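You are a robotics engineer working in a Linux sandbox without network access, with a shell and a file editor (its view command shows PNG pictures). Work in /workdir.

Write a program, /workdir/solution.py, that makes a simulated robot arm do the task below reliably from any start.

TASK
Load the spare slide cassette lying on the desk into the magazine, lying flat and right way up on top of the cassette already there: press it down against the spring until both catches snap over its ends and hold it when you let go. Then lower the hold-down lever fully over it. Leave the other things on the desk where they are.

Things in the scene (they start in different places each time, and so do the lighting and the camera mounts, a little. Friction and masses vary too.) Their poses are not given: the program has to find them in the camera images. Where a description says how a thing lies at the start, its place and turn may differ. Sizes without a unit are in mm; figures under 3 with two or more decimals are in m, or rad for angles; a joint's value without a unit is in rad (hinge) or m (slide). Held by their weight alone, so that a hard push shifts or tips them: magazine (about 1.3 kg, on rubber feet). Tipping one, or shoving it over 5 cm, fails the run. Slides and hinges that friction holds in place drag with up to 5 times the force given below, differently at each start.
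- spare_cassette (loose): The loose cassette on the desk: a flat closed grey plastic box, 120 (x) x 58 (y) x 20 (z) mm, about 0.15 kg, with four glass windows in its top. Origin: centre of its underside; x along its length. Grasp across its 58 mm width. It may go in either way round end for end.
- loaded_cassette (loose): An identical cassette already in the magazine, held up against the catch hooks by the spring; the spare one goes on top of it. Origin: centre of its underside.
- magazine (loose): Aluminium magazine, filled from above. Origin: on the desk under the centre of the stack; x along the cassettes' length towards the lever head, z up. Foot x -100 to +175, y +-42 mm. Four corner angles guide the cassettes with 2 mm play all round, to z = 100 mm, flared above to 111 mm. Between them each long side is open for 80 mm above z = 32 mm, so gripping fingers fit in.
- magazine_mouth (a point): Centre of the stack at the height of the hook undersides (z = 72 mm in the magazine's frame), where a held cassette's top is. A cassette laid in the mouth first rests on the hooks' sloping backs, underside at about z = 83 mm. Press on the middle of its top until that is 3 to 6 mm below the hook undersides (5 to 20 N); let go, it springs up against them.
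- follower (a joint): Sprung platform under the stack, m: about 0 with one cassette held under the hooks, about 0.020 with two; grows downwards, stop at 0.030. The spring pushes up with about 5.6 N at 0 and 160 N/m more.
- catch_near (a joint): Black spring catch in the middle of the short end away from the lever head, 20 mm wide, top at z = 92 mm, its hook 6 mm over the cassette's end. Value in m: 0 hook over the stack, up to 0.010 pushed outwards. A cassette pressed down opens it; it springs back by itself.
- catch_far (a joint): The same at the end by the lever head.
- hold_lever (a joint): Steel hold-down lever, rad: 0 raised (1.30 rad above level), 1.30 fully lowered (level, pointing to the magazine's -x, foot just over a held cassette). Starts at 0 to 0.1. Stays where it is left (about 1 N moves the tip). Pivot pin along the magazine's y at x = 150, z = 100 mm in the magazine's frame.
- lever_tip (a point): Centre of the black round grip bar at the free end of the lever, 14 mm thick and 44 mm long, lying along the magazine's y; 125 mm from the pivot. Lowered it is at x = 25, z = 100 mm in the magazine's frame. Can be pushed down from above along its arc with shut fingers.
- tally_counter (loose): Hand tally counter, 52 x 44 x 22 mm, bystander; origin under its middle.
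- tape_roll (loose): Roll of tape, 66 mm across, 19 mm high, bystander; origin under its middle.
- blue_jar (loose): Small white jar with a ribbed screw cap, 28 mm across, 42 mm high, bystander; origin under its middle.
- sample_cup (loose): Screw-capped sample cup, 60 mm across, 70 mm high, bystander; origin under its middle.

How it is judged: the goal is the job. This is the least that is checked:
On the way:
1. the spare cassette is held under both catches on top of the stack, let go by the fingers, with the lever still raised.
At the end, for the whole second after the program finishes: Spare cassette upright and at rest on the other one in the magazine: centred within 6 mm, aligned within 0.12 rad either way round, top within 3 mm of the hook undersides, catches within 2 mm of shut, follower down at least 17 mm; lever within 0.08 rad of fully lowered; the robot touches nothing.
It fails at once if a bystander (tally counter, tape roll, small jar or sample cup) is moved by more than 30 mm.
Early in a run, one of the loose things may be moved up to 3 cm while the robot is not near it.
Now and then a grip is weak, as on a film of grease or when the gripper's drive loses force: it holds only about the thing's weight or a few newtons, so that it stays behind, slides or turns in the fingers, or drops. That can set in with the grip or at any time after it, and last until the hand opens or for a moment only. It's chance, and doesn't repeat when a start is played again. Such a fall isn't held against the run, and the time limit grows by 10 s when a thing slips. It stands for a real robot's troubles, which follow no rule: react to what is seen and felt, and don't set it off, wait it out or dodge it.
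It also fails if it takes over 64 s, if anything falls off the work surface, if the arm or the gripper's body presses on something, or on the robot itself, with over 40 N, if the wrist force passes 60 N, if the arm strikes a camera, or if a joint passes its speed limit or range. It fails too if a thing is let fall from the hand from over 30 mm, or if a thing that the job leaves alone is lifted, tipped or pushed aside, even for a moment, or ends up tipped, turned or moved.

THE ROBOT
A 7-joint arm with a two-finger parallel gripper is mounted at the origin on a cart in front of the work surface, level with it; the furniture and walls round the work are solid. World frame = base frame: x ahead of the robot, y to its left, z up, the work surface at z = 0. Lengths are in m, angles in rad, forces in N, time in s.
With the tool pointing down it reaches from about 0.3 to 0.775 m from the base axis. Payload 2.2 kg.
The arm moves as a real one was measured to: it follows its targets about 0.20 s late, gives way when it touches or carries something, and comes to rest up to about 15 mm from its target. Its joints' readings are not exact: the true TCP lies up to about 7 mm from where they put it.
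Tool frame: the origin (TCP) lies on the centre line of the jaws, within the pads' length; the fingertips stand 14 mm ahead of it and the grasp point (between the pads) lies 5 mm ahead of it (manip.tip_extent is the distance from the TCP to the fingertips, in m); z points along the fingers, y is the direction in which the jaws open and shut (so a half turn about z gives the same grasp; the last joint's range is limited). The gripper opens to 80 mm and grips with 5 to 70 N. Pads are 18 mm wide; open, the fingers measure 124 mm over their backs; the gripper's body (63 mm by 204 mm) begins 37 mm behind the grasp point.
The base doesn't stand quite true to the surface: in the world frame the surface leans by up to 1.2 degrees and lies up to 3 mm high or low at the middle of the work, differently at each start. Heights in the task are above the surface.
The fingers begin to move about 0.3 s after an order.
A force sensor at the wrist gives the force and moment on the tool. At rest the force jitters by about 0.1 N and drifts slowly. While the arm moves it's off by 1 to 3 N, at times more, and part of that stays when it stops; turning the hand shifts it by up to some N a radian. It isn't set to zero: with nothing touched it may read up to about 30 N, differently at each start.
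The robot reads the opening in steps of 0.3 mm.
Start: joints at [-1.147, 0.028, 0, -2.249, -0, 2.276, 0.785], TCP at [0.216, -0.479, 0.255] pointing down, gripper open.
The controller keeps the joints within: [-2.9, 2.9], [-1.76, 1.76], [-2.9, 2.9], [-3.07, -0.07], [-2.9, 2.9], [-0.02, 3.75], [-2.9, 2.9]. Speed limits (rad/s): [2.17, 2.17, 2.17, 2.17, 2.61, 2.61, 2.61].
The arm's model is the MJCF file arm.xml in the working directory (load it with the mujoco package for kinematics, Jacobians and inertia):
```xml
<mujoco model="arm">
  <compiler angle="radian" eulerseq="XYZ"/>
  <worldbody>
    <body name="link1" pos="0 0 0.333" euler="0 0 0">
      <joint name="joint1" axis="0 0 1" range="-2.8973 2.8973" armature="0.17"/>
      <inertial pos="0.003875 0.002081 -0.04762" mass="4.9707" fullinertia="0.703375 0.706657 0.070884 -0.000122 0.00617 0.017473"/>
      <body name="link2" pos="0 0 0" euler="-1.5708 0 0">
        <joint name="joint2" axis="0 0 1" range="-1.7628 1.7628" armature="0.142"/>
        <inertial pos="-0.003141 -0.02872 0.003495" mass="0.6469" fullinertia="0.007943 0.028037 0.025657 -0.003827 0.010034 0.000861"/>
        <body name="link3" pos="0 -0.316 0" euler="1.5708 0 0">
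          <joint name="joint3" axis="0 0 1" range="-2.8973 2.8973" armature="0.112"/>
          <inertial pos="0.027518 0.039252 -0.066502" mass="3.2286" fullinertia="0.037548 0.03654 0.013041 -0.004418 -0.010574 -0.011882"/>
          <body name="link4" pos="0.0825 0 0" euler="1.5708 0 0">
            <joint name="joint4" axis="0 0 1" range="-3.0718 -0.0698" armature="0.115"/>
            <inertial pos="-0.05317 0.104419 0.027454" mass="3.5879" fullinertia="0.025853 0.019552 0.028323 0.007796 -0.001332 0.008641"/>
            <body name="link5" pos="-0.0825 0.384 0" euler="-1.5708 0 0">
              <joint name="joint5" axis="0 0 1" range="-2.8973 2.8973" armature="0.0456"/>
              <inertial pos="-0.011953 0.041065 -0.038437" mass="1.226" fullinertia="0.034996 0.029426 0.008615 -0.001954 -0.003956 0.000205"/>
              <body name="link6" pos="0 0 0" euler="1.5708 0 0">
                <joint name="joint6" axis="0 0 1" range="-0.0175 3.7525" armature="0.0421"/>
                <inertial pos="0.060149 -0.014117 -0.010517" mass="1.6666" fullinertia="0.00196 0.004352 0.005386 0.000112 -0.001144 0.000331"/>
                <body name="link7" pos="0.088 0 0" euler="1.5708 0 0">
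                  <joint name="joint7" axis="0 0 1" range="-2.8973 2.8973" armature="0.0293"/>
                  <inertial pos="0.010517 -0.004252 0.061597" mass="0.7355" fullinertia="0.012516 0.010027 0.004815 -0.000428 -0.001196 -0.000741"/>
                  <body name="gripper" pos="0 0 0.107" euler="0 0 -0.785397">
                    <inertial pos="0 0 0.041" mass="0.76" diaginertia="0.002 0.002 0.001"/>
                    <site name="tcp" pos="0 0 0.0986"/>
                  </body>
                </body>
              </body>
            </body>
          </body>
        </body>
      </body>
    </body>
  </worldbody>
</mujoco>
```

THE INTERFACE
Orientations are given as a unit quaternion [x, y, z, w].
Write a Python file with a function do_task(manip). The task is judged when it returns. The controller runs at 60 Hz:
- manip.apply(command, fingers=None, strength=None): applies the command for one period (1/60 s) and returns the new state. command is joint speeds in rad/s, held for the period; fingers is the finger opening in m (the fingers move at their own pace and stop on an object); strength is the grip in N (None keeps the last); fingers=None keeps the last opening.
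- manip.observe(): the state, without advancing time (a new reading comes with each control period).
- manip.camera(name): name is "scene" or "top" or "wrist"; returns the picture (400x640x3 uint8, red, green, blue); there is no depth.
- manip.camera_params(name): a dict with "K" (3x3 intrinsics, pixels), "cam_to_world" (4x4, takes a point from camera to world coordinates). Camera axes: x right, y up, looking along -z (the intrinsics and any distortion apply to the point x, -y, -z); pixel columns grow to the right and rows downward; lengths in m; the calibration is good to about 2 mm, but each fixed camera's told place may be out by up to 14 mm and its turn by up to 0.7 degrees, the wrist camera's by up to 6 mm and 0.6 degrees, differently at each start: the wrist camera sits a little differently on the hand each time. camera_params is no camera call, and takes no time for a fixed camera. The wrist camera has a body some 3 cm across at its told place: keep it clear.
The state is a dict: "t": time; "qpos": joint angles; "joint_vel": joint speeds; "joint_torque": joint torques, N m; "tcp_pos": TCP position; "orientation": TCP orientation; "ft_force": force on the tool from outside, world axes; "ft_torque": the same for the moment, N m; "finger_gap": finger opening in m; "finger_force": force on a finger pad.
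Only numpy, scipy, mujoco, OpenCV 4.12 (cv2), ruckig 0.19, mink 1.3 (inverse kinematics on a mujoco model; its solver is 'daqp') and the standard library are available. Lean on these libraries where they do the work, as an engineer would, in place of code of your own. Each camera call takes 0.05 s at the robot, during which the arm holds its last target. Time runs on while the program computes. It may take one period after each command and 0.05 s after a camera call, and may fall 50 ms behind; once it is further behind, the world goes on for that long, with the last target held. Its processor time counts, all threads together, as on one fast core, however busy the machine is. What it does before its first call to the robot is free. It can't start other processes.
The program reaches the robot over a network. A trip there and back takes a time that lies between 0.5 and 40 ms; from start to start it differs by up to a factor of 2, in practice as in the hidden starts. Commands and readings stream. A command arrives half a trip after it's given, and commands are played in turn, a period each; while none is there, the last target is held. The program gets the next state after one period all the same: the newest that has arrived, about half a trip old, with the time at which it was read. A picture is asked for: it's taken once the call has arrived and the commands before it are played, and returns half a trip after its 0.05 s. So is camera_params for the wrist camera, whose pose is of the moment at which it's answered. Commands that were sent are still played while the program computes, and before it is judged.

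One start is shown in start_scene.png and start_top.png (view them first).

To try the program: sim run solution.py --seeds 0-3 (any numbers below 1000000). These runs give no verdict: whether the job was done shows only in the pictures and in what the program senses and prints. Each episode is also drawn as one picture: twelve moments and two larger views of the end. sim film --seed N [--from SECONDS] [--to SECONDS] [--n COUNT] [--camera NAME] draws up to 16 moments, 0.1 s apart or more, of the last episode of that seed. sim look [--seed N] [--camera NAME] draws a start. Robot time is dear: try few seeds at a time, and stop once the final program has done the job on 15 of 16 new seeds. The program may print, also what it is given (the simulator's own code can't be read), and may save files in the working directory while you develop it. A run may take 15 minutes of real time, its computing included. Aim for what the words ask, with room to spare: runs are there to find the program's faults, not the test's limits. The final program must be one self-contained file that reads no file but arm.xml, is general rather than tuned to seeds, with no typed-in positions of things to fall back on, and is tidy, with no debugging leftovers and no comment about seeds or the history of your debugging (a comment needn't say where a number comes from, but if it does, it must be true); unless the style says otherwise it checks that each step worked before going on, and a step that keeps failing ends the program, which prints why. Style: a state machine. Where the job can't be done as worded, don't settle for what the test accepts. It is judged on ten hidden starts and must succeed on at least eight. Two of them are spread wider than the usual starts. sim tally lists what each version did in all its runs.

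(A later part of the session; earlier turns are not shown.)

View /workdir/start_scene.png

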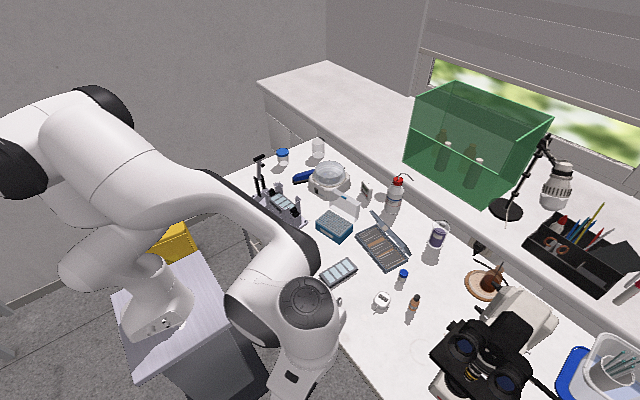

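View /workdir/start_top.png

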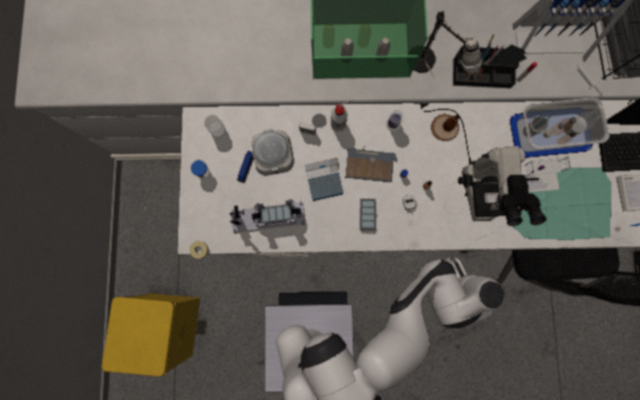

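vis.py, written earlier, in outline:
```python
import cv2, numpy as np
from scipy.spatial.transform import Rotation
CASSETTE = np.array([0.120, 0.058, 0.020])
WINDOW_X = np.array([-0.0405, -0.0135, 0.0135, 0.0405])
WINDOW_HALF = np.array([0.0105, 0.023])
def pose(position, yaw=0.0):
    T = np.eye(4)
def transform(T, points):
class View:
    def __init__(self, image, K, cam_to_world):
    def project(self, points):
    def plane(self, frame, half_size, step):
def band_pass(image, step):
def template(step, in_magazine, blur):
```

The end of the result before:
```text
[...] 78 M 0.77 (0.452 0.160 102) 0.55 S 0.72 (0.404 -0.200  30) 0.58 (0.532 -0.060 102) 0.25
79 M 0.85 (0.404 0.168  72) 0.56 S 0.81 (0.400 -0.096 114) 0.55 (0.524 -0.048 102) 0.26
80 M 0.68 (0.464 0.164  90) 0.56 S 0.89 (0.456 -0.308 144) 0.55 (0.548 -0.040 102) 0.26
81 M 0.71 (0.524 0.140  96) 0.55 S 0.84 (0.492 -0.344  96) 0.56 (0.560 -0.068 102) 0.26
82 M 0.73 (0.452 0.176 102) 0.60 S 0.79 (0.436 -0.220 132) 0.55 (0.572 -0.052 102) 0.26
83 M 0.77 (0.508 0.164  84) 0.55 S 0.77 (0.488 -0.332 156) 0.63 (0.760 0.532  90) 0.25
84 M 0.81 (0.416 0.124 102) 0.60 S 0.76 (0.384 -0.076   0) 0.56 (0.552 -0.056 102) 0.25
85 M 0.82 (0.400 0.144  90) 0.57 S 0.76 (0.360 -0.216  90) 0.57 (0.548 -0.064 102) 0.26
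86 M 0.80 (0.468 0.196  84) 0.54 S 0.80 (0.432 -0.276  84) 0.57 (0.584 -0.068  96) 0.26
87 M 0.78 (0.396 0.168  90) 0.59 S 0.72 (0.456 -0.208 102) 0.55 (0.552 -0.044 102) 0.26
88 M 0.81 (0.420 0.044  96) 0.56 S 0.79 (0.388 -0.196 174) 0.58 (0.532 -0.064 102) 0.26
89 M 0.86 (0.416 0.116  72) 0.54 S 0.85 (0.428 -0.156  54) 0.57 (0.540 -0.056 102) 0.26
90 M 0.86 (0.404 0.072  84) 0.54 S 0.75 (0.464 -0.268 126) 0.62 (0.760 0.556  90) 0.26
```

```bash
cd /workdir; cat > t_clear.py <<'E'
from vis import *
import pickle
res=pickle.load(open('data/tops.pkl','rb'))
out=[]
for s,(M,S) in res.items():
    x,y=np.meshgrid(np.linspace(-.0315,.0315,9),np.linspace(-.102,.102,41));P=np.c_[x.ravel(),y.ravel(),0*x.ravel()]
    L=transform(np.linalg.inv(M)@S,P)
    d=np.hypot(np.maximum(np.maximum(-.088-L[:,0],L[:,0]-.165),0),np.maximum(abs(L[:,1])-.042,0)).min()
    out.append((round(d*1000),s,round(np.linalg.norm(M[:2,3]-S[:2,3])*1000)))
print(sorted(out)[:15]);print(sorted(o[2] for o in out)[:15])
E
python t_clear.py
python -c "
import cv2,numpy as np
ims=[cv2.imread(f'data/top_{i}.png') for i in (5,14,46,65,47,81,83,25,9,18,59,35)]
ims=[cv2.resize(i[150:260,250:450],None,fx=3,fy=3,interpolation=cv2.INTER_CUBIC) for i in ims]
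cv2.imwrite('m.png',np.vstack([np.hstack(ims[i:i+3]) for i in range(0,12,3)]))"
python - <<'E'
import mink,inspect,ruckig
print(inspect.signature(mink.solve_ik),inspect.signature(mink.FrameTask),inspect.signature(mink.PostureTask),inspect.signature(mink.ConfigurationLimit))
print([a for a in dir(ruckig) if a[0]!='_'])
E
```

View /workdir/m.png

```text
[(0, 5, 175), (3, 84, 203), (45, 88, 242), (59, 43, 253), (64, 46, 200), (66, 38, 238), (73, 19, 252), (76, 59, 271), (81, 61, 276), (96, 67, 268), (97, 70, 257), (102, 6, 231), (106, 89, 272), (111, 48, 304), (115, 79, 264)]
[175, 200, 203, 231, 238, 242, 252, 253, 257, 264, 266, 268, 268, 271, 272]
(configuration: mink.configuration.Configuration, tasks: Sequence[mink.tasks.task.BaseTask], dt: float, solver: str, damping: float = 1e-12, safety_break: bool = False, limits: Optional[Sequence[mink.limits.limit.Limit]] = None, constraints: Optional[Sequence[mink.tasks.task.Task]] = None, **kwargs) -> numpy.ndarray (frame_name: 'str | int', frame_type: 'str', position_cost: 'npt.ArrayLike', orientation_cost: 'npt.ArrayLike', gain: 'float' = 1.0, lm_damping: 'float' = 0.0) (model: 'mujoco.MjModel', cost: 'npt.ArrayLike', gain: 'float' = 1.0, lm_damping: 'float' = 0.0) (model: mujoco._structs.MjModel, gain: float = 0.95, min_distance_from_limits: float = 0.0)
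['Bound', 'BrakeProfile', 'Continuous', 'ControlInterface', 'Discrete', 'DurationDiscretization', 'Error', 'ErrorExecutionTimeCalculation', 'ErrorInvalidInput', 'ErrorPositionalLimits', 'ErrorSynchronizationCalculation', 'Finished', 'InputParameter', 'No', 'OutputParameter', 'Phase', 'Position', 'Profile', 'Result', 'Ruckig', 'RuckigError', 'Synchronization', 'Time', 'TimeIfNecessary', 'Trajectory', 'Velocity', 'Working']
```

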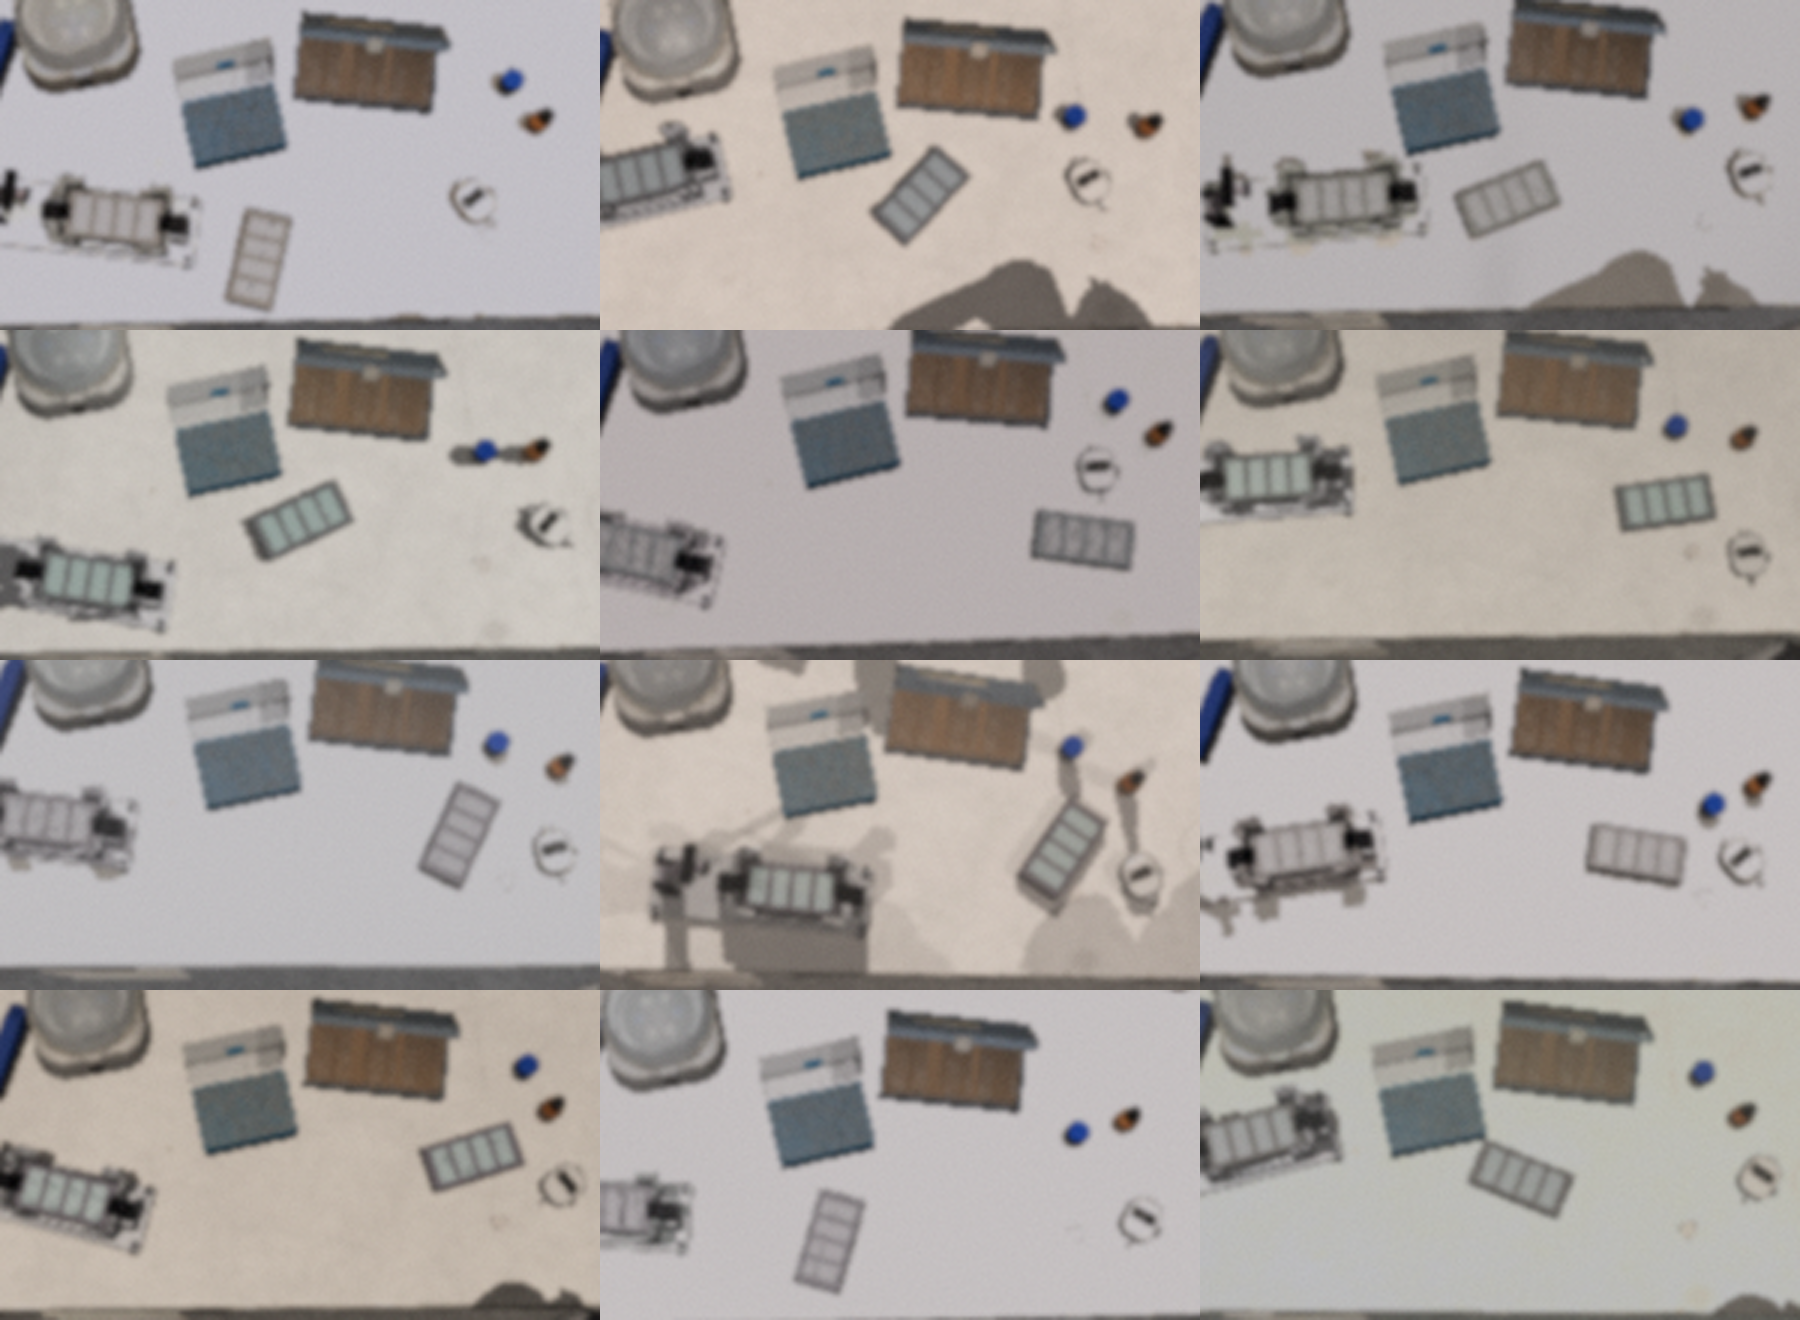

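```bash
cd /workdir; cat > p_head.py <<'E'
"""Load the spare slide cassette into the magazine and lower the hold-down lever.

The top camera finds both roughly; the wrist camera measures them from the four
windows in a cassette's top. A state machine (class Job) does the work.
"""
from collections import deque

import cv2
import mink
import mujoco
import numpy as np
import ruckig
from scipy.interpolate import CubicSpline
from scipy.optimize import least_squares
from scipy.spatial.transform import Rotation

cv2.setNumThreads(1)

DT = 1 / 60

# Cassette. Its frame here is at the centre of its top.
LENGTH, WIDTH, HEIGHT = 0.120, 0.058, 0.020
WINDOW_X = np.array([-0.0405, -0.0135, 0.0135, 0.0405])
WINDOW_HALF = np.array([0.0105, 0.023])

# Magazine, in its own frame.
HOOK_Z = 0.072
RESTING_Z = 0.083 + HEIGHT  # top of a cassette that lies on the hooks' backs
FLARE_Z = 0.111
PIVOT = np.array([0.150, 0.0, 0.100])
LEVER_LENGTH, BAR_RADIUS, RAISED = 0.125, 0.007, 1.30

DOWN = np.diag([1.0, -1.0, -1.0, 1.0])  # turns a z-up frame into a tool pointing down


class StepFailed(Exception):
    """A step did not have the result it should have."""


def pose(position=(0, 0, 0), yaw=0.0, pitch=0.0):
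    T = np.eye(4)
    T[:3, :3] = Rotation.from_euler("ZY", [yaw, pitch]).as_matrix()
    T[:3, 3] = position
    return T


def transform(T, points):
    return np.asarray(points) @ T[:3, :3].T + T[:3, 3]


def yaw_of(T):
    return np.arctan2(T[1, 0], T[0, 0])


def tilt_of(T):
    return np.arccos(min(T[2, 2], 1.0))


def levelled(T):
    return pose(T[:3, 3], yaw_of(T))


def at_height(T, z):
    T = T.copy()
    T[2, 3] = z
    return T


def bar_centre(angle):
    """Centre of the lever's grip bar in the magazine's frame, `angle` above level."""
    return PIVOT + LEVER_LENGTH * np.array([-np.cos(angle), 0.0, np.sin(angle)])


E
cat > p_arm.py <<'E'
class Arm:
    """Cartesian moves on a soft, lagging arm.

    The joint targets lead the wanted path by what the arm's damping, inertia and
    friction take, and feedback on the joint readings removes the rest.
    """

    LOW = np.array([-2.9, -1.76, -2.9, -3.07, -2.9, -0.02, -2.9])
    HIGH = np.array([2.9, 1.76, 2.9, -0.07, 2.9, 3.75, 2.9])
    TOP_SPEED = np.array([2.17, 2.17, 2.17, 2.17, 2.61, 2.61, 2.61])
    RANGE_MARGIN = 0.17
    # Impedance model of the arm: a part in the joints and a part at the flange.
    JOINT_STIFFNESS = np.diag([40.0, 30, 50, 25, 35, 25, 10])
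    JOINT_DAMPING = np.diag([4.0, 6, 5, 5, 3, 2, 1])
    FLANGE_STIFFNESS = np.diag([400.0, 400, 400, 15, 15, 15])
    FLANGE_DAMPING = np.diag([37.0, 37, 37, 2, 2, 2])
    FRICTION = np.array([0.7, 0.8, 0.6, 0.6, 0.4, 0.45, 0.3])
    DELAY = 5  # periods from a command to the reading that shows it
    GAIN, INTEGRAL_GAIN = 0.4, 3.0

    def __init__(self, manip):
        self.manip = manip
        self.model = mujoco.MjModel.from_xml_path("arm.xml")
        self.data = mujoco.MjData(self.model)
        self.flange = self.model.body("gripper").id
        self.configuration = mink.Configuration(self.model)
        self.reach_task = mink.FrameTask("tcp", "site", position_cost=1.0, orientation_cost=0.3, lm_damping=0.5)
        self.posture_task = mink.PostureTask(self.model, cost=1e-3)
        self.limits = [mink.ConfigurationLimit(self.model, min_distance_from_limits=self.RANGE_MARGIN)]
        self.state = manip.observe()
        self.reference = np.array(self.state["qpos"])
        self.target = self.reference.copy()
        self.references = deque([self.reference] * self.DELAY, maxlen=self.DELAY)
        self.forces = deque([self.state["ft_force"]], maxlen=6)
        self.force_zero = np.zeros(3)
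        self.load = np.zeros(7)  # integral term, as joint torques
        self.opening, self.strength = None, None

    @property
    def time(self):
        return self.state["t"]

    @property
    def gap(self):
        return self.state["finger_gap"]

    @property
    def force(self):
        return np.mean(self.forces, axis=0) - self.force_zero

    @property
    def tool(self):
        return self.forward(self.state["qpos"])

    def tare(self):
        self.force_zero = np.mean(self.forces, axis=0)

    def forward(self, q):
        self.data.qpos[:] = q
        mujoco.mj_kinematics(self.model, self.data)
        T = np.eye(4)
        T[:3, :3] = self.data.site("tcp").xmat.reshape(3, 3)
        T[:3, 3] = self.data.site("tcp").xpos
        return T

    def inverse(self, T, guess):
        """Joints that put the tool at T, near `guess`; None if there are none."""
        self.configuration.update(np.clip(guess, self.LOW + self.RANGE_MARGIN + 0.01, self.HIGH - self.RANGE_MARGIN - 0.01))
        self.posture_task.set_target(guess)
        self.reach_task.set_target(mink.SE3.from_matrix(T))
        for _ in range(40):
            velocity = mink.solve_ik(self.configuration, [self.reach_task, self.posture_task], 1.0, "daqp", limits=self.limits)
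            self.configuration.integrate_inplace(velocity, 1.0)
            error = self.reach_task.compute_error(self.configuration)
            if np.linalg.norm(error[:3]) < 1e-4 and np.linalg.norm(error[3:]) < 1e-3:
                return self.configuration.q
        return None

    def posture(self, T):
        """Joints for the tool pose T with the elbow up and, where the last joint allows, upright."""
        heading = np.arctan2(T[1, 3], T[0, 3])
        turn = np.pi / 4 + heading - yaw_of(T)
        turn = (turn + 2.5) % (2 * np.pi) - 2.5  # past its upper limit, the elbow swings out instead
        return self.inverse(T, np.array([heading, 0.0, 0.0, -2.4, 0.0, 2.4, turn]))

    def step(self, q, velocity=np.zeros(7), acceleration=np.zeros(7)):
        """One control period with the reference at q."""
        error = self.references[0] - self.state["qpos"]
        self.reference = q
        self.references.append(q)
        self.data.qpos[:] = q
        mujoco.mj_forward(self.model, self.data)
        J, inertial = np.zeros((6, 7)), np.zeros(7)
        mujoco.mj_jacBody(self.model, self.data, J[:3], J[3:], self.flange)
        mujoco.mj_mulM(self.model, self.data, inertial, acceleration)
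        stiffness = self.JOINT_STIFFNESS + J.T @ self.FLANGE_STIFFNESS @ J
        damping = self.JOINT_DAMPING + J.T @ self.FLANGE_DAMPING @ J
        if np.abs(velocity).max() < 0.3:
            self.load += self.INTEGRAL_GAIN * DT * stiffness @ error
        friction = self.FRICTION * np.tanh(velocity / 0.015 + error / 0.003)
        lead = np.linalg.solve(stiffness, damping @ velocity + inertial + friction + self.load)
        target = np.clip(q + self.GAIN * error + lead, self.LOW + 0.02, self.HIGH - 0.02)
        command = np.clip((target - self.target) / DT, -0.9 * self.TOP_SPEED, 0.9 * self.TOP_SPEED)
        self.target = self.target + command * DT
        self.state = self.manip.apply(command, fingers=self.opening, strength=self.strength)
        self.forces.append(self.state["ft_force"])

    def wait(self, seconds):
        for _ in range(round(seconds / DT)):
            self.step(self.reference)

    def settle(self, tolerance=0.0015, patience=1.0):
        """Wait until the tool is still and near its reference."""
        goal = self.forward(self.reference)[:3, 3]
        recent = deque(maxlen=6)
        for _ in range(round(patience / DT)):
            self.step(self.reference)
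            recent.append(self.state["tcp_pos"])
            still = len(recent) == recent.maxlen and np.linalg.norm(recent[-1] - recent[0]) < 0.0004
            if still and np.linalg.norm(recent[-1] - goal) < tolerance:
                return

    def follow(self, joints, speed, stop=None):
        """Run along a spline through the joint positions; True if stop() ended it early."""
        joints = np.vstack([self.reference, *joints])
        points = np.array([self.forward(q)[:3, 3] for q in joints])
        spans = np.maximum(np.linalg.norm(np.diff(points, axis=0), axis=1) / speed,
                           np.abs(np.diff(joints, axis=0) / (0.6 * self.TOP_SPEED)).max(axis=1))
        knots = np.r_[0, np.cumsum(spans + 1e-5)]  # in seconds at full speed
        path = CubicSpline(knots, joints)
        joint_speed = np.abs(path(knots, 1)).max()
        ramp = max(speed / 0.9, joint_speed / 3.0, 0.1)
        request, timing = ruckig.InputParameter(1), ruckig.Trajectory(1)
        request.target_position = [knots[-1]]
        request.max_velocity, request.max_acceleration, request.max_jerk = [1.0], [1 / ramp], [6 / ramp]
        ruckig.Ruckig(1).calculate(request, timing)
        for t in np.arange(DT, timing.duration + DT, DT):
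            (s,), (rate,), (change,) = timing.at_time(min(t, timing.duration))
            self.step(path(s), path(s, 1) * rate, path(s, 2) * rate ** 2 + path(s, 1) * change)
            if stop and stop():
                self.reference = np.array(self.state["qpos"])
                self.references.extend([self.reference] * self.DELAY)
                return True
        return False

    def solve(self, poses, guesses=None):
        joints = [self.reference]
        for i, T in enumerate(poses):
            joints.append(self.inverse(T, joints[-1] if guesses is None else guesses[i]))
            if joints[-1] is None:
                raise StepFailed(f"the arm can't reach {T[:3, 3].round(3)}")
        return joints[1:]

    def move(self, goal, speed=0.35, stop=None, new_posture=False):
        """Move the tool in a straight line; True if stop() ended it early."""
        end = self.posture(goal) if new_posture else self.inverse(goal, self.reference)
        if end is None:
            raise StepFailed(f"the arm can't reach {goal[:3, 3].round(3)}")
        start = self.forward(self.reference)
        shares = np.linspace(0, 1, 2 + int(np.linalg.norm(goal[:3, 3] - start[:3, 3]) / 0.06) + 1)[1:]
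        guesses = [self.reference + share * (end - self.reference) for share in shares]
        poses = [self.forward(q) for q in guesses]
        for share, T in zip(shares, poses):
            T[:3, 3] = start[:3, 3] + share * (goal[:3, 3] - start[:3, 3])
            axis = start[:3, 2] + share * (goal[:3, 2] - start[:3, 2])
            T[:3, :3] = Rotation.align_vectors([axis], [T[:3, 2]])[0].as_matrix() @ T[:3, :3]
        return self.follow(self.solve(poses, guesses), speed, stop)

    def set_fingers(self, opening, strength=None):
        """Order the fingers to move, without waiting for them."""
        self.opening, self.strength = opening, strength

    def wait_for_fingers(self, since):
        """Wait until the fingers, ordered at the time `since`, have come to rest."""
        gaps = deque(maxlen=6)
        while self.time < since + 2.5:
            self.step(self.reference)
            gaps.append(self.gap)
            if self.time > since + 0.55 and len(gaps) == gaps.maxlen and np.ptp(gaps) < 0.0004:
                return


E
cat > fake.py <<'E'
import mujoco,numpy as np,time
from collections import deque
class Fake:
    tip_extent=.0136
    def __init__(s,delay=4,fs=1.,ks=1.):
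        s.m=mujoco.MjModel.from_xml_path('arm.xml');s.m.opt.timestep=1/600;s.m.opt.gravity[:]=0;s.d=mujoco.MjData(s.m)
        s.m.dof_frictionloss[:]=np.array([.8,1,.8,.7,.5,.6,.39])*fs;s.m.dof_solimp[:,:2]=.999;s.m.dof_solref[:,0]=.004
        s.d.qpos[:]=[-1.147,.028,0,-2.249,0,2.276,.785];s.qt=s.d.qpos.copy();s.buf=deque([s.qt.copy()]*(delay+1),maxlen=delay+1);s.ks=ks;s.log=[];mujoco.mj_forward(s.m,s.d);s.F=np.zeros(3);s.ff=None
    def observe(s): return dict(t=s.d.time,qpos=s.d.qpos+np.random.randn(7)*3e-5,tcp_pos=s.d.site_xpos[0].copy(),ft_force=s.F.copy(),finger_gap=.08)
    def apply(s,c,fingers=None,strength=None):
        from lib import Arm as A
        s.qt=s.qt+c/60;s.buf.append(s.qt);J=np.zeros((6,7));Jt=np.zeros((3,7))
        for i in range(10):
            mujoco.mj_jacBody(s.m,s.d,J[:3],J[3:],s.m.body('gripper').id);mujoco.mj_jacSite(s.m,s.d,Jt,None,0)
            if s.ff: s.F=s.ff(s.d.site_xpos[0])
            s.d.qfrc_applied[:]=s.ks*(A.JOINT_STIFFNESS+J.T@A.FLANGE_STIFFNESS@J)@(s.buf[0]-s.d.qpos)-(A.JOINT_DAMPING+J.T@A.FLANGE_DAMPING@J)@s.d.qvel+Jt.T@(s.F+[0,0,-1.])
            mujoco.mj_step(s.m,s.d)
        s.log.append((s.d.site_xpos[0].copy(),s.d.qvel.copy()));return s.observe()
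if __name__=='__main__':
  from lib import *
  np.set_printoptions(precision=2,suppress=True,linewidth=200)
  for delay,fs,ks in ((4,1,1),(3,.6,1.1),(6,.6,1.1),(5,1.5,.9)):
    f=Fake(delay,fs,ks);a=Arm(f);print(delay,fs,ks)
    for T,sp,n in ((pose([.45,-.2,.17],-1.),.45,1),(pose([.455,-.2,.06],-1.),.3,0),(pose([.455,-.2,.02],-1.),.08,0),(pose([.455,-.2,.16],-1.),.3,0),(pose([.40,.25,.16],-1.95),.35,1),(pose([.45,.25,.14],-1.95),.2,0),(pose([.452,.251,.14],-1.95),.2,0),(pose([.452,.251,.1],-1.95),.05,0)):
        t=a.time;p0=a.tool[:3,3];i=len(f.log);a.move(T@DOWN,sp,new_posture=n);t1=a.time;a.settle(.001);e=(a.tool[:3,3]-T[:3,3])*1e3
        P=np.array([l[0] for l in f.log[i:]]);u=T[:3,3]-p0;u/=np.linalg.norm(u);r=P-T[:3,3];lat=np.linalg.norm(r-np.outer(r@u,u),axis=1).max()
        print('  move %.2f settle %.2f'%(t1-t,a.time-t1),e,'lat %.1f over %.1f'%(lat*1e3,(r@u).max()*1e3),'v %.2f'%(abs(np.array([l[1] for l in f.log[i:]]))/a.TOP_SPEED).max(),a.reference)
    i=len(f.log);a.wait(3);print('  hunt',np.ptp([l[0] for l in f.log[i:]],axis=0)*1e3)
E
cat p_head.py p_arm.py > lib.py; python fake.py
python - <<'E'
import sys;sys.path.insert(0,'/workdir')
from fake import *;from lib import *
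np.set_printoptions(precision=2,suppress=True)
a=Arm(Fake())
for p in ((.38,.0),(.38,.3),(.52,.33)):
  for yaw in (50,70,90,130):
    t=time.time();print(p,yaw,a.posture(pose([*p,.12],np.radians(yaw+180))@DOWN),round(time.time()-t,4))
E
```

```text
4 1 1
  move 1.50 settle 0.45 [-0.98 -0.09  0.18] lat 2.1 over -0.7 v 0.42 [-0.42  0.1  -0.   -2.42 -0.    2.52  1.37]
  move 0.90 settle 0.10 [ 0.11 -0.75  0.07] lat 2.1 over -0.1 v 0.30 [-0.41  0.38  0.   -2.39 -0.    2.78  1.37]
  move 0.77 settle 0.10 [-0.04 -0.18  0.66] lat 0.6 over -0.7 v 0.10 [-0.41  0.5   0.   -2.36 -0.    2.86  1.37]
  move 0.98 settle 0.27 [ 0.73 -0.48 -0.13] lat 2.6 over -0.1 v 0.35 [-0.41  0.13  0.   -2.41 -0.    2.54  1.37]
  move 3.05 settle 0.73 [-0.63  0.37 -0.6 ] lat 58.2 over 1.6 v 0.74 [ 2.01  0.55 -1.41 -2.44  0.81  2.35  2.73]
  move 0.85 settle 0.12 [ 0.6  -0.7   0.26] lat 2.3 over 0.5 v 0.32 [ 1.72  0.61 -1.19 -2.29  0.84  2.35  2.67]
  move 0.25 settle 0.10 [-0.31  0.26  0.22] lat 0.6 over -0.0 v 0.03 [ 1.71  0.61 -1.19 -2.28  0.84  2.34  2.67]
  move 1.07 settle 0.10 [ 0.13 -0.05  0.49] lat 0.9 over -0.5 v 0.08 [ 1.61  0.67 -1.06 -2.27  0.93  2.4   2.62]
  hunt [0.16 0.4  0.27]
3 0.6 1.1
  move 1.50 settle 0.23 [-0.75 -0.58  0.08] lat 3.7 over -1.0 v 0.41 [-0.42  0.1  -0.   -2.42 -0.    2.52  1.37]
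  move 0.90 settle 0.27 [-0.85 -0.09  0.  ] lat 2.2 over -0.1 v 0.30 [-0.41  0.38  0.   -2.39 -0.    2.78  1.37]
  move 0.77 settle 0.37 [-0.78  0.25  0.15] lat 1.1 over -0.1 v 0.11 [-0.41  0.5   0.   -2.36 -0.    2.86  1.37]
  move 0.98 settle 0.10 [-0.38  0.13 -0.74] lat 1.1 over -0.8 v 0.34 [-0.41  0.13  0.   -2.41 -0.    2.54  1.37]
  move 3.05 settle 0.10 [-0.65  0.26 -0.35] lat 56.0 over 0.6 v 0.74 [ 2.01  0.55 -1.41 -2.44  0.81  2.35  2.73]
  move 0.85 settle 0.12 [-0.04 -0.39  0.14] lat 1.2 over -0.1 v 0.30 [ 1.72  0.61 -1.19 -2.29  0.84  2.35  2.67]
  move 0.25 settle 0.10 [-0.42 -0.07  0.06] lat 0.3 over 0.0 v 0.04 [ 1.71  0.61 -1.19 -2.28  0.84  2.34  2.67]
  move 1.07 settle 0.38 [-0.39  0.35  0.84] lat 1.0 over -0.9 v 0.08 [ 1.61  0.67 -1.06 -2.27  0.93  2.4   2.62]
  hunt [0.2  0.38 0.78]
6 0.6 1.1
  move 1.50 settle 0.67 [ 0.25  0.66 -0.64] lat 3.2 over 1.3 v 0.41 [-0.42  0.1  -0.   -2.42 -0.    2.52  1.37]
  move 0.90 settle 0.60 [-0.04 -0.23 -0.69] lat 1.9 over 0.9 v 0.32 [-0.41  0.38  0.   -2.39 -0.    2.78  1.37]
  move 0.77 settle 0.63 [-0.52  0.04 -0.73] lat 1.0 over 1.6 v 0.12 [-0.41  0.5   0.   -2.36 -0.    2.86  1.37]
  move 0.98 settle 0.20 [ 0.11 -0.13 -0.25] lat 1.0 over 0.5 v 0.36 [-0.41  0.13  0.   -2.41 -0.    2.54  1.37]
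  move 3.05 settle 0.33 [-0.01 -0.22  0.19] lat 56.9 over 1.7 v 0.75 [ 2.01  0.55 -1.41 -2.44  0.81  2.35  2.73]
  move 0.85 settle 0.57 [ 0.41 -0.22 -0.35] lat 1.4 over 0.9 v 0.33 [ 1.72  0.61 -1.19 -2.29  0.84  2.35  2.67]
  move 0.25 settle 0.17 [ 0.24  0.08 -0.3 ] lat 1.0 over 0.4 v 0.04 [ 1.71  0.61 -1.19 -2.28  0.84  2.34  2.67]
  move 1.07 settle 0.10 [ 0.16  0.04 -0.47] lat 0.7 over 0.6 v 0.08 [ 1.61  0.67 -1.06 -2.27  0.93  2.4   2.62]
  hunt [0.26 0.35 0.74]
5 1.5 0.9
  move 1.50 settle 0.27 [-0.74  0.68 -0.08] lat 4.4 over 0.1 v 0.42 [-0.42  0.1  -0.   -2.42 -0.    2.52  1.37]
  move 0.90 settle 1.00 [-0.19 -0.37 -1.54] lat 1.5 over 1.7 v 0.30 [-0.41  0.38  0.   -2.39 -0.    2.78  1.37]
  move 0.77 settle 1.00 [ 0.17 -0.2  -1.54] lat 1.4 over 2.5 v 0.13 [-0.41  0.5   0.   -2.36 -0.    2.86  1.37]
  move 0.98 settle 0.38 [ 0.9  -0.38 -0.13] lat 9.0 over 1.2 v 0.34 [-0.41  0.13  0.   -2.41 -0.    2.54  1.37]
  move 3.05 settle 1.00 [-0.95  0.81 -0.94] lat 59.9 over 2.7 v 0.75 [ 2.01  0.55 -1.41 -2.44  0.81  2.35  2.73]
  move 0.85 settle 0.18 [ 0.29 -0.84  0.37] lat 3.9 over 0.1 v 0.33 [ 1.72  0.61 -1.19 -2.29  0.84  2.35  2.67]
  move 0.25 settle 0.10 [-0.33  0.37  0.52] lat 0.8 over -0.0 v 0.03 [ 1.71  0.61 -1.19 -2.28  0.84  2.34  2.67]
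  move 1.07 settle 0.10 [ 0.12  0.47 -0.49] lat 1.3 over 0.5 v 0.08 [ 1.61  0.67 -1.06 -2.27  0.93  2.4   2.62]
  hunt [0.47 0.1  0.2 ]
(0.38, 0.0) 50 [-1.38 -0.19  1.48 -2.77  0.46  2.72  2.73] 0.0023
(0.38, 0.0) 70 [-0.   -0.03 -0.   -2.79 -0.    2.76  2.71] 0.0005
(0.38, 0.0) 90 [-0.   -0.03 -0.   -2.79 -0.    2.76  2.36] 0.0004
(0.38, 0.0) 130 [-0.   -0.03 -0.   -2.79 -0.    2.76  1.66] 0.0004
(0.38, 0.3) 50 None 0.0034
(0.38, 0.3) 70 [ 1.95  0.64 -1.22 -2.38  0.94  2.38  2.73] 0.0011
(0.38, 0.3) 90 [ 1.5   0.29 -0.79 -2.44  0.42  2.61  2.73] 0.0006
(0.38, 0.3) 130 [ 0.67  0.2  -0.   -2.45 -0.    2.65  2.33] 0.0004
(0.52, 0.33) 50 None 0.0039
(0.52, 0.33) 70 [ 1.48  0.84 -1.01 -1.91  0.9   2.21  2.73] 0.0007
(0.52, 0.33) 90 [ 0.94  0.53 -0.38 -1.96  0.3   2.44  2.73] 0.0005
(0.52, 0.33) 130 [ 0.57  0.49 -0.   -1.97 -0.    2.46  2.22] 0.0004
```

```bash
cd /workdir; python - <<'E'
s=open('p_arm.py').read()
a=s.index('    def posture(self, T):');b=s.index('    def step(self')
s=s[:a]+'''    def posture(self, T):
        """Joints for the tool pose T with the elbow straight up."""
        heading = np.arctan2(T[1, 3], T[0, 3])
        turn = (np.pi / 4 + heading - yaw_of(T) + np.pi) % (2 * np.pi) - np.pi
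        return self.inverse(T, np.array([heading, 0.0, 0.0, -2.4, 0.0, 2.4, turn]))

'''+s[b:]
open('p_arm.py','w').write(s)
E
cat > p_vis.py <<'E'
class View:
    """A picture and where it was taken from."""

    def __init__(self, image, K, cam_to_world):
        self.image, self.K, self.T = image, K, cam_to_world
        self.level = np.log(image.astype(np.float32).mean(axis=2) + 10)

    def project(self, points):
        c = (points - self.T[:3, 3]) @ self.T[:3, :3]
        return c[..., :2] * [1, -1] / np.maximum(-c[..., 2:], 1e-3) * self.K[[0, 1], [0, 1]] + self.K[:2, 2]

    def contains(self, pixels, margin=3):
        return np.all((pixels >= margin) & (pixels < np.array(self.level.shape[::-1]) - margin), axis=-1)

    def sample(self, pixels, image=None):
        """Log brightness (or the values of `image`) at pixels of the shape (m, n, 2)."""
        return cv2.remap(self.level if image is None else image, pixels.astype(np.float32), None,
                         cv2.INTER_LINEAR, borderMode=cv2.BORDER_REPLICATE)

    def plane(self, frame, half_size, step):
        """The picture redrawn on the xy plane of `frame`."""
        nx, ny = np.round(np.array(half_size) / step).astype(int)
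        to_camera = np.diag([1, -1, -1]) @ (np.linalg.inv(self.T) @ frame)[:3, [0, 1, 3]]
        H = self.K @ to_camera @ np.array([[step, 0, -nx * step], [0, step, -ny * step], [0, 0, 1]])
        return cv2.warpPerspective(self.level, H, (2 * nx + 1, 2 * ny + 1),
                                   flags=cv2.INTER_LINEAR | cv2.WARP_INVERSE_MAP, borderMode=cv2.BORDER_REPLICATE)


def band_pass(image, step):
    return cv2.GaussianBlur(image, (0, 0), 0.0015 / step) - cv2.GaussianBlur(image, (0, 0), 0.008 / step)


def draw_template(kind, blur):
    """Band-passed top view of a cassette at 1 mm a pixel, and the mask of the part to match."""
    x, y = np.abs(np.meshgrid(np.arange(-110, 111) * 0.001, np.arange(-110, 111) * 0.001))
    drawing = np.full(x.shape, {"loose": 0.0, "loaded": -0.3, "windows": -0.6}[kind], np.float32)
    drawing[(x < LENGTH / 2) & (y < WIDTH / 2)] = -0.6
    for centre in WINDOW_X[2:]:
        drawing[(abs(x - centre) < WINDOW_HALF[0]) & (y < WINDOW_HALF[1])] = -0.2
    mask = (x < 0.054) & (y < 0.026)
    if kind == "loose":
        mask = (x < 0.068) & (y < 0.037)
    if kind == "loaded":  # with the two black catches
        drawing[(x > 0.056) & (x < 0.086) & (y < 0.012)] = -1.3
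        mask |= (x < 0.095) & (y < 0.020)
    return band_pass(cv2.GaussianBlur(drawing, (0, 0), blur / 0.001), 0.001), mask.astype(np.float32)


def match_template(view, frame, half_size, step, yaws, kind, count):
    """The best (score, pose) of a cassette's top in the xy plane of `frame`."""
    image = band_pass(view.plane(frame, half_size, step), step)
    drawing, mask = draw_template(kind, 0.75 * step)
    radius = int(np.hypot(*(np.argwhere(mask) - 110).T).max() * 0.001 / step) + 1
    scores = []
    for yaw in yaws:
        turn = cv2.getRotationMatrix2D((110, 110), -np.degrees(yaw), 0.001 / step)
        turn[:, 2] += radius - 110
        kernel, weight = (cv2.warpAffine(a, turn, (2 * radius + 1,) * 2) for a in (drawing, mask))
        kernel = (kernel - (kernel * weight).sum() / weight.sum()) * weight
        energy = cv2.filter2D(image * image, -1, weight) + weight.sum() * 0.015 ** 2
        scores.append(cv2.filter2D(image, -1, kernel) / np.sqrt(energy * (kernel * kernel).sum()))
    best, best_yaw = np.max(scores, axis=0), np.argmax(scores, axis=0)
    found = []
    for _ in range(count):
        _, score, _, (column, row) = cv2.minMaxLoc(best)
        xy = (np.array([column, row]) - np.array(best.shape[::-1]) // 2) * step
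        found.append((score, frame @ pose([*xy, 0], yaws[best_yaw[row, column]])))
        cv2.circle(best, (column, row), int(min(0.06 / step, 12)), -1, -1)
    return found


def window_edges():
    """Points along the windows' edges, and the directions from them into the glass."""
    points, inward = [], []
    for centre in WINDOW_X:
        for side in (-1, 1):
            for y in np.linspace(-0.020, 0.020, 11):
                points.append([centre + side * WINDOW_HALF[0], y, 0])
                inward.append([-side, 0, 0])
            for x in np.linspace(-0.0075, 0.0075, 6):
                points.append([centre + x, side * WINDOW_HALF[1], 0])
                inward.append([0, -side, 0])
    return np.array(points), np.array(inward, float)


EDGE_POINTS, EDGE_INWARD = window_edges()


def find_edges(view, pixels, normals, reach):
    """Offset along each normal of the sharpest rise in brightness, and the size of that rise."""
    offsets = np.arange(-reach - 1.5, reach + 1.51, 0.5)
    along = normals[:, ::-1] * [1, -1]
    profiles = sum(view.sample((pixels + shift * along)[:, None] + offsets[:, None] * normals[:, None])
                   for shift in (-2, -1, 0, 1, 2)) / 5
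    rises = profiles[:, 4:] - profiles[:, :-4]
    peak = rises[:, 1:-1].argmax(axis=1) + 1
    before, rise, after = (rises[np.arange(len(peak)), peak + i] for i in (-1, 0, 1))
    fraction = np.clip((before - after) / np.minimum(2 * (before - 2 * rise + after), -1e-6), -0.5, 0.5)
    return offsets[peak + 2] + 0.5 * fraction, rise


def fit_cassette(view, guess, reaches=(0.006, 0.004, 0.002, 0.001)):
    """Fit the windows' edges: (pose, share of the edges in the picture that agree, their number)."""
    T = guess
    for reach in reaches:
        pixels = view.project(transform(T, EDGE_POINTS))
        seen = view.contains(pixels)
        if seen.sum() < 25:
            return T, 0.0, 0
        points, pixels = EDGE_POINTS[seen], pixels[seen]
        along = view.project(transform(T, points + 0.001 * np.cross(EDGE_INWARD[seen], [0, 0, 1]))) - pixels
        across = view.project(transform(T, points + 0.001 * EDGE_INWARD[seen])) - pixels
        normals = along[:, ::-1] * [1, -1] / np.linalg.norm(along, axis=1, keepdims=True)
        per_mm = (normals * across).sum(axis=1)
        normals *= np.sign(per_mm)[:, None]
        offsets, rises = find_edges(view, pixels, normals, max(2, round(reach * 1000 * np.median(abs(per_mm)))))
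        strong = rises > 0.025
        edges = pixels + offsets[:, None] * normals

        def moved(x, start=T):
            change = np.eye(4)
            change[:3, :3], change[:3, 3] = cv2.Rodrigues(x[3:] * 0.02)[0], x[:3] * 0.001
            return start @ change

        def misses(x):
            return ((view.project(transform(moved(x), points)) - edges) * normals).sum(axis=1)

        x = least_squares(lambda x: np.r_[misses(x) * strong, 0.05 * x[:3], 0.3 * x[3:]], np.zeros(6),
                          loss="cauchy", f_scale=max(0.5, reach * 300), max_nfev=8).x
        T = moved(x)
    agree = strong & (abs(misses(x)) < 1.0)
    return T, agree.mean(), int(agree.sum())


def measure_cassette(view, guess, spread, turn):
    """Pose of a cassette within `spread` (m) and `turn` (rad) of the guess; None if none is seen."""
    yaws = np.arange(-turn, turn + 0.01, 0.07)
    for _, start in match_template(view, guess, (0.06 + spread,) * 2, 0.002, yaws, "windows", 3):
        T, share, count = fit_cassette(view, start)
        if share > 0.75 and count > 95:
            return T
    return None


def lever_darkness(view, magazine):
    """Brightness where the raised lever's black parts would be; low if they are there."""
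    parts = np.array([bar_centre(RAISED - 0.05), PIVOT])
    spots = parts[:, None] + np.array([[x, y, 0] for x in (-0.008, 0, 0.008) for y in (-0.016, -0.008, 0, 0.008, 0.016)])
    return view.sample(view.project(transform(magazine, spots))).mean()


def survey(view):
    """Rough pose of the magazine, and likely poses of the spare cassette, from the top camera."""
    half_size, yaws = (0.24, 0.56), np.arange(0, np.pi, np.pi / 30)
    score, top = match_template(view, pose([0.5, 0, HOOK_Z + 0.006]), half_size, 0.004, yaws, "loaded", 1)[0]
    magazine = min((at_height(top, 0) @ pose(yaw=turn) for turn in (0, np.pi)), key=lambda T: lever_darkness(view, T))
    spares = match_template(view, pose([0.5, 0, HEIGHT]), half_size, 0.004, yaws, "loose", 5)
    return magazine, [T for _, T in spares if np.linalg.norm(T[:2, 3] - magazine[:2, 3]) > 0.1]


E
cat > p_cal.py <<'E'
import pickle,os
def do_task(manip):
    np.set_printoptions(precision=4,suppress=True,linewidth=200)
    a=Arm(manip);shots=[];log=[]
    ap=manip.apply
    class W:
        def apply(s,*x,**k):
            st=ap(*x,**k);log.append((a.reference.copy(),st));return st
    a.manip=W()
    cp=manip.camera_params('wrist');mount=np.linalg.inv(a.tool)@cp['cam_to_world'];K=cp['K'];print(mount,K)
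    def shot(tag):
        im=manip.camera('wrist');a.step(a.reference);shots.append((tag,im,a.tool,a.gap));return View(im,K,a.tool@mount)
    shot('start')
    tp=manip.camera_params('top');M,S=survey(View(manip.camera('top'),tp['K'],tp['cam_to_world']));S=S[0]
    if np.cos(yaw_of(S)-.3)<0: S=S@pose(yaw=np.pi)
    a.move(at_height(S,.17)@DOWN,.45,new_posture=True);a.settle()
    S2=measure_cassette(shot('spare'),S,.05,.3);print('S',S[:3,3],None if S2 is None else S2[:3,3])
    if S2 is not None: S=levelled(S2)
    for yaw,z in ((-1.2,.15),(1.2,.15),(0,.15)):
        a.move(at_height(S,z)@pose(yaw=yaw)@DOWN,.3,new_posture=True);a.settle();shot('spare')
    a.move(at_height(S,.09)@DOWN,.3);a.settle();shot('spare')
    a.set_fingers(0,20);t=a.time
    a.move(at_height(S,.055)@DOWN,.2);a.wait_for_fingers(t);shot('spare');a.tare();L=a.load.copy()
    print(a.move(at_height(S,.01)@DOWN,.015,lambda:a.force[2]>3),a.tool[:3,3],a.force);a.wait(.2);shot('touch');a.load=L
    a.move(at_height(S,.18)@DOWN,.3)
    for p,yaw,pit in (((-.03,0,.21),0,0),((0,.05,.28),0,0),((.1,.10,.33),np.pi/2,0),((.1,.16,.28),np.pi/2,.5)):
        a.move(M@pose(p,yaw,pit)@DOWN,.35,new_posture=True);a.settle();shot('mag')
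    pickle.dump(dict(K=K,mount=mount,shots=shots,log=log,M=M,S=S),open('data/cal_%d.pkl'%len([f for f in os.listdir('data') if f.startswith('cal')]),'wb'))
E
sed -i 's/((.1,.10,.33),np.pi\/2,0),((.1,.16,.28),np.pi\/2,.5)/((.09,.03,.33),np.pi\/2,0),((.10,.08,.27),np.pi\/2,.45)/' p_cal.py
cat p_head.py p_vis.py p_arm.py > lib.py; cat lib.py p_cal.py > cal.py; sim run cal.py --seeds 3
```

```text
seed 3: ran (21.8 s, 0.24 s of it while the program computed)
  peaks (forces smoothed over 0.04 s; joint_speed as a share of its limit): {'wrist_N': 4.36, 'joint_speed': 0.6}
  printed:
    [[ 0.0006  0.9244  0.3815  0.0824]
     [ 1.     -0.0005 -0.0003 -0.0225]
     [-0.0001  0.3815 -0.9244 -0.0789]
     [ 0.      0.      0.      1.    ]] [[414.5631   0.     314.9252]
     [  0.     414.5631 202.3058]
     [  0.       0.       1.    ]]
    S [ 0.432 -0.248  0.02 ] [ 0.4517 -0.252   0.012 ]
    True [ 0.4519 -0.2521  0.0318] [-1.1106  0.7787  3.1687]
seed 3 drawn, picture: /workdir/pics/film_2_3.png
1 run
```

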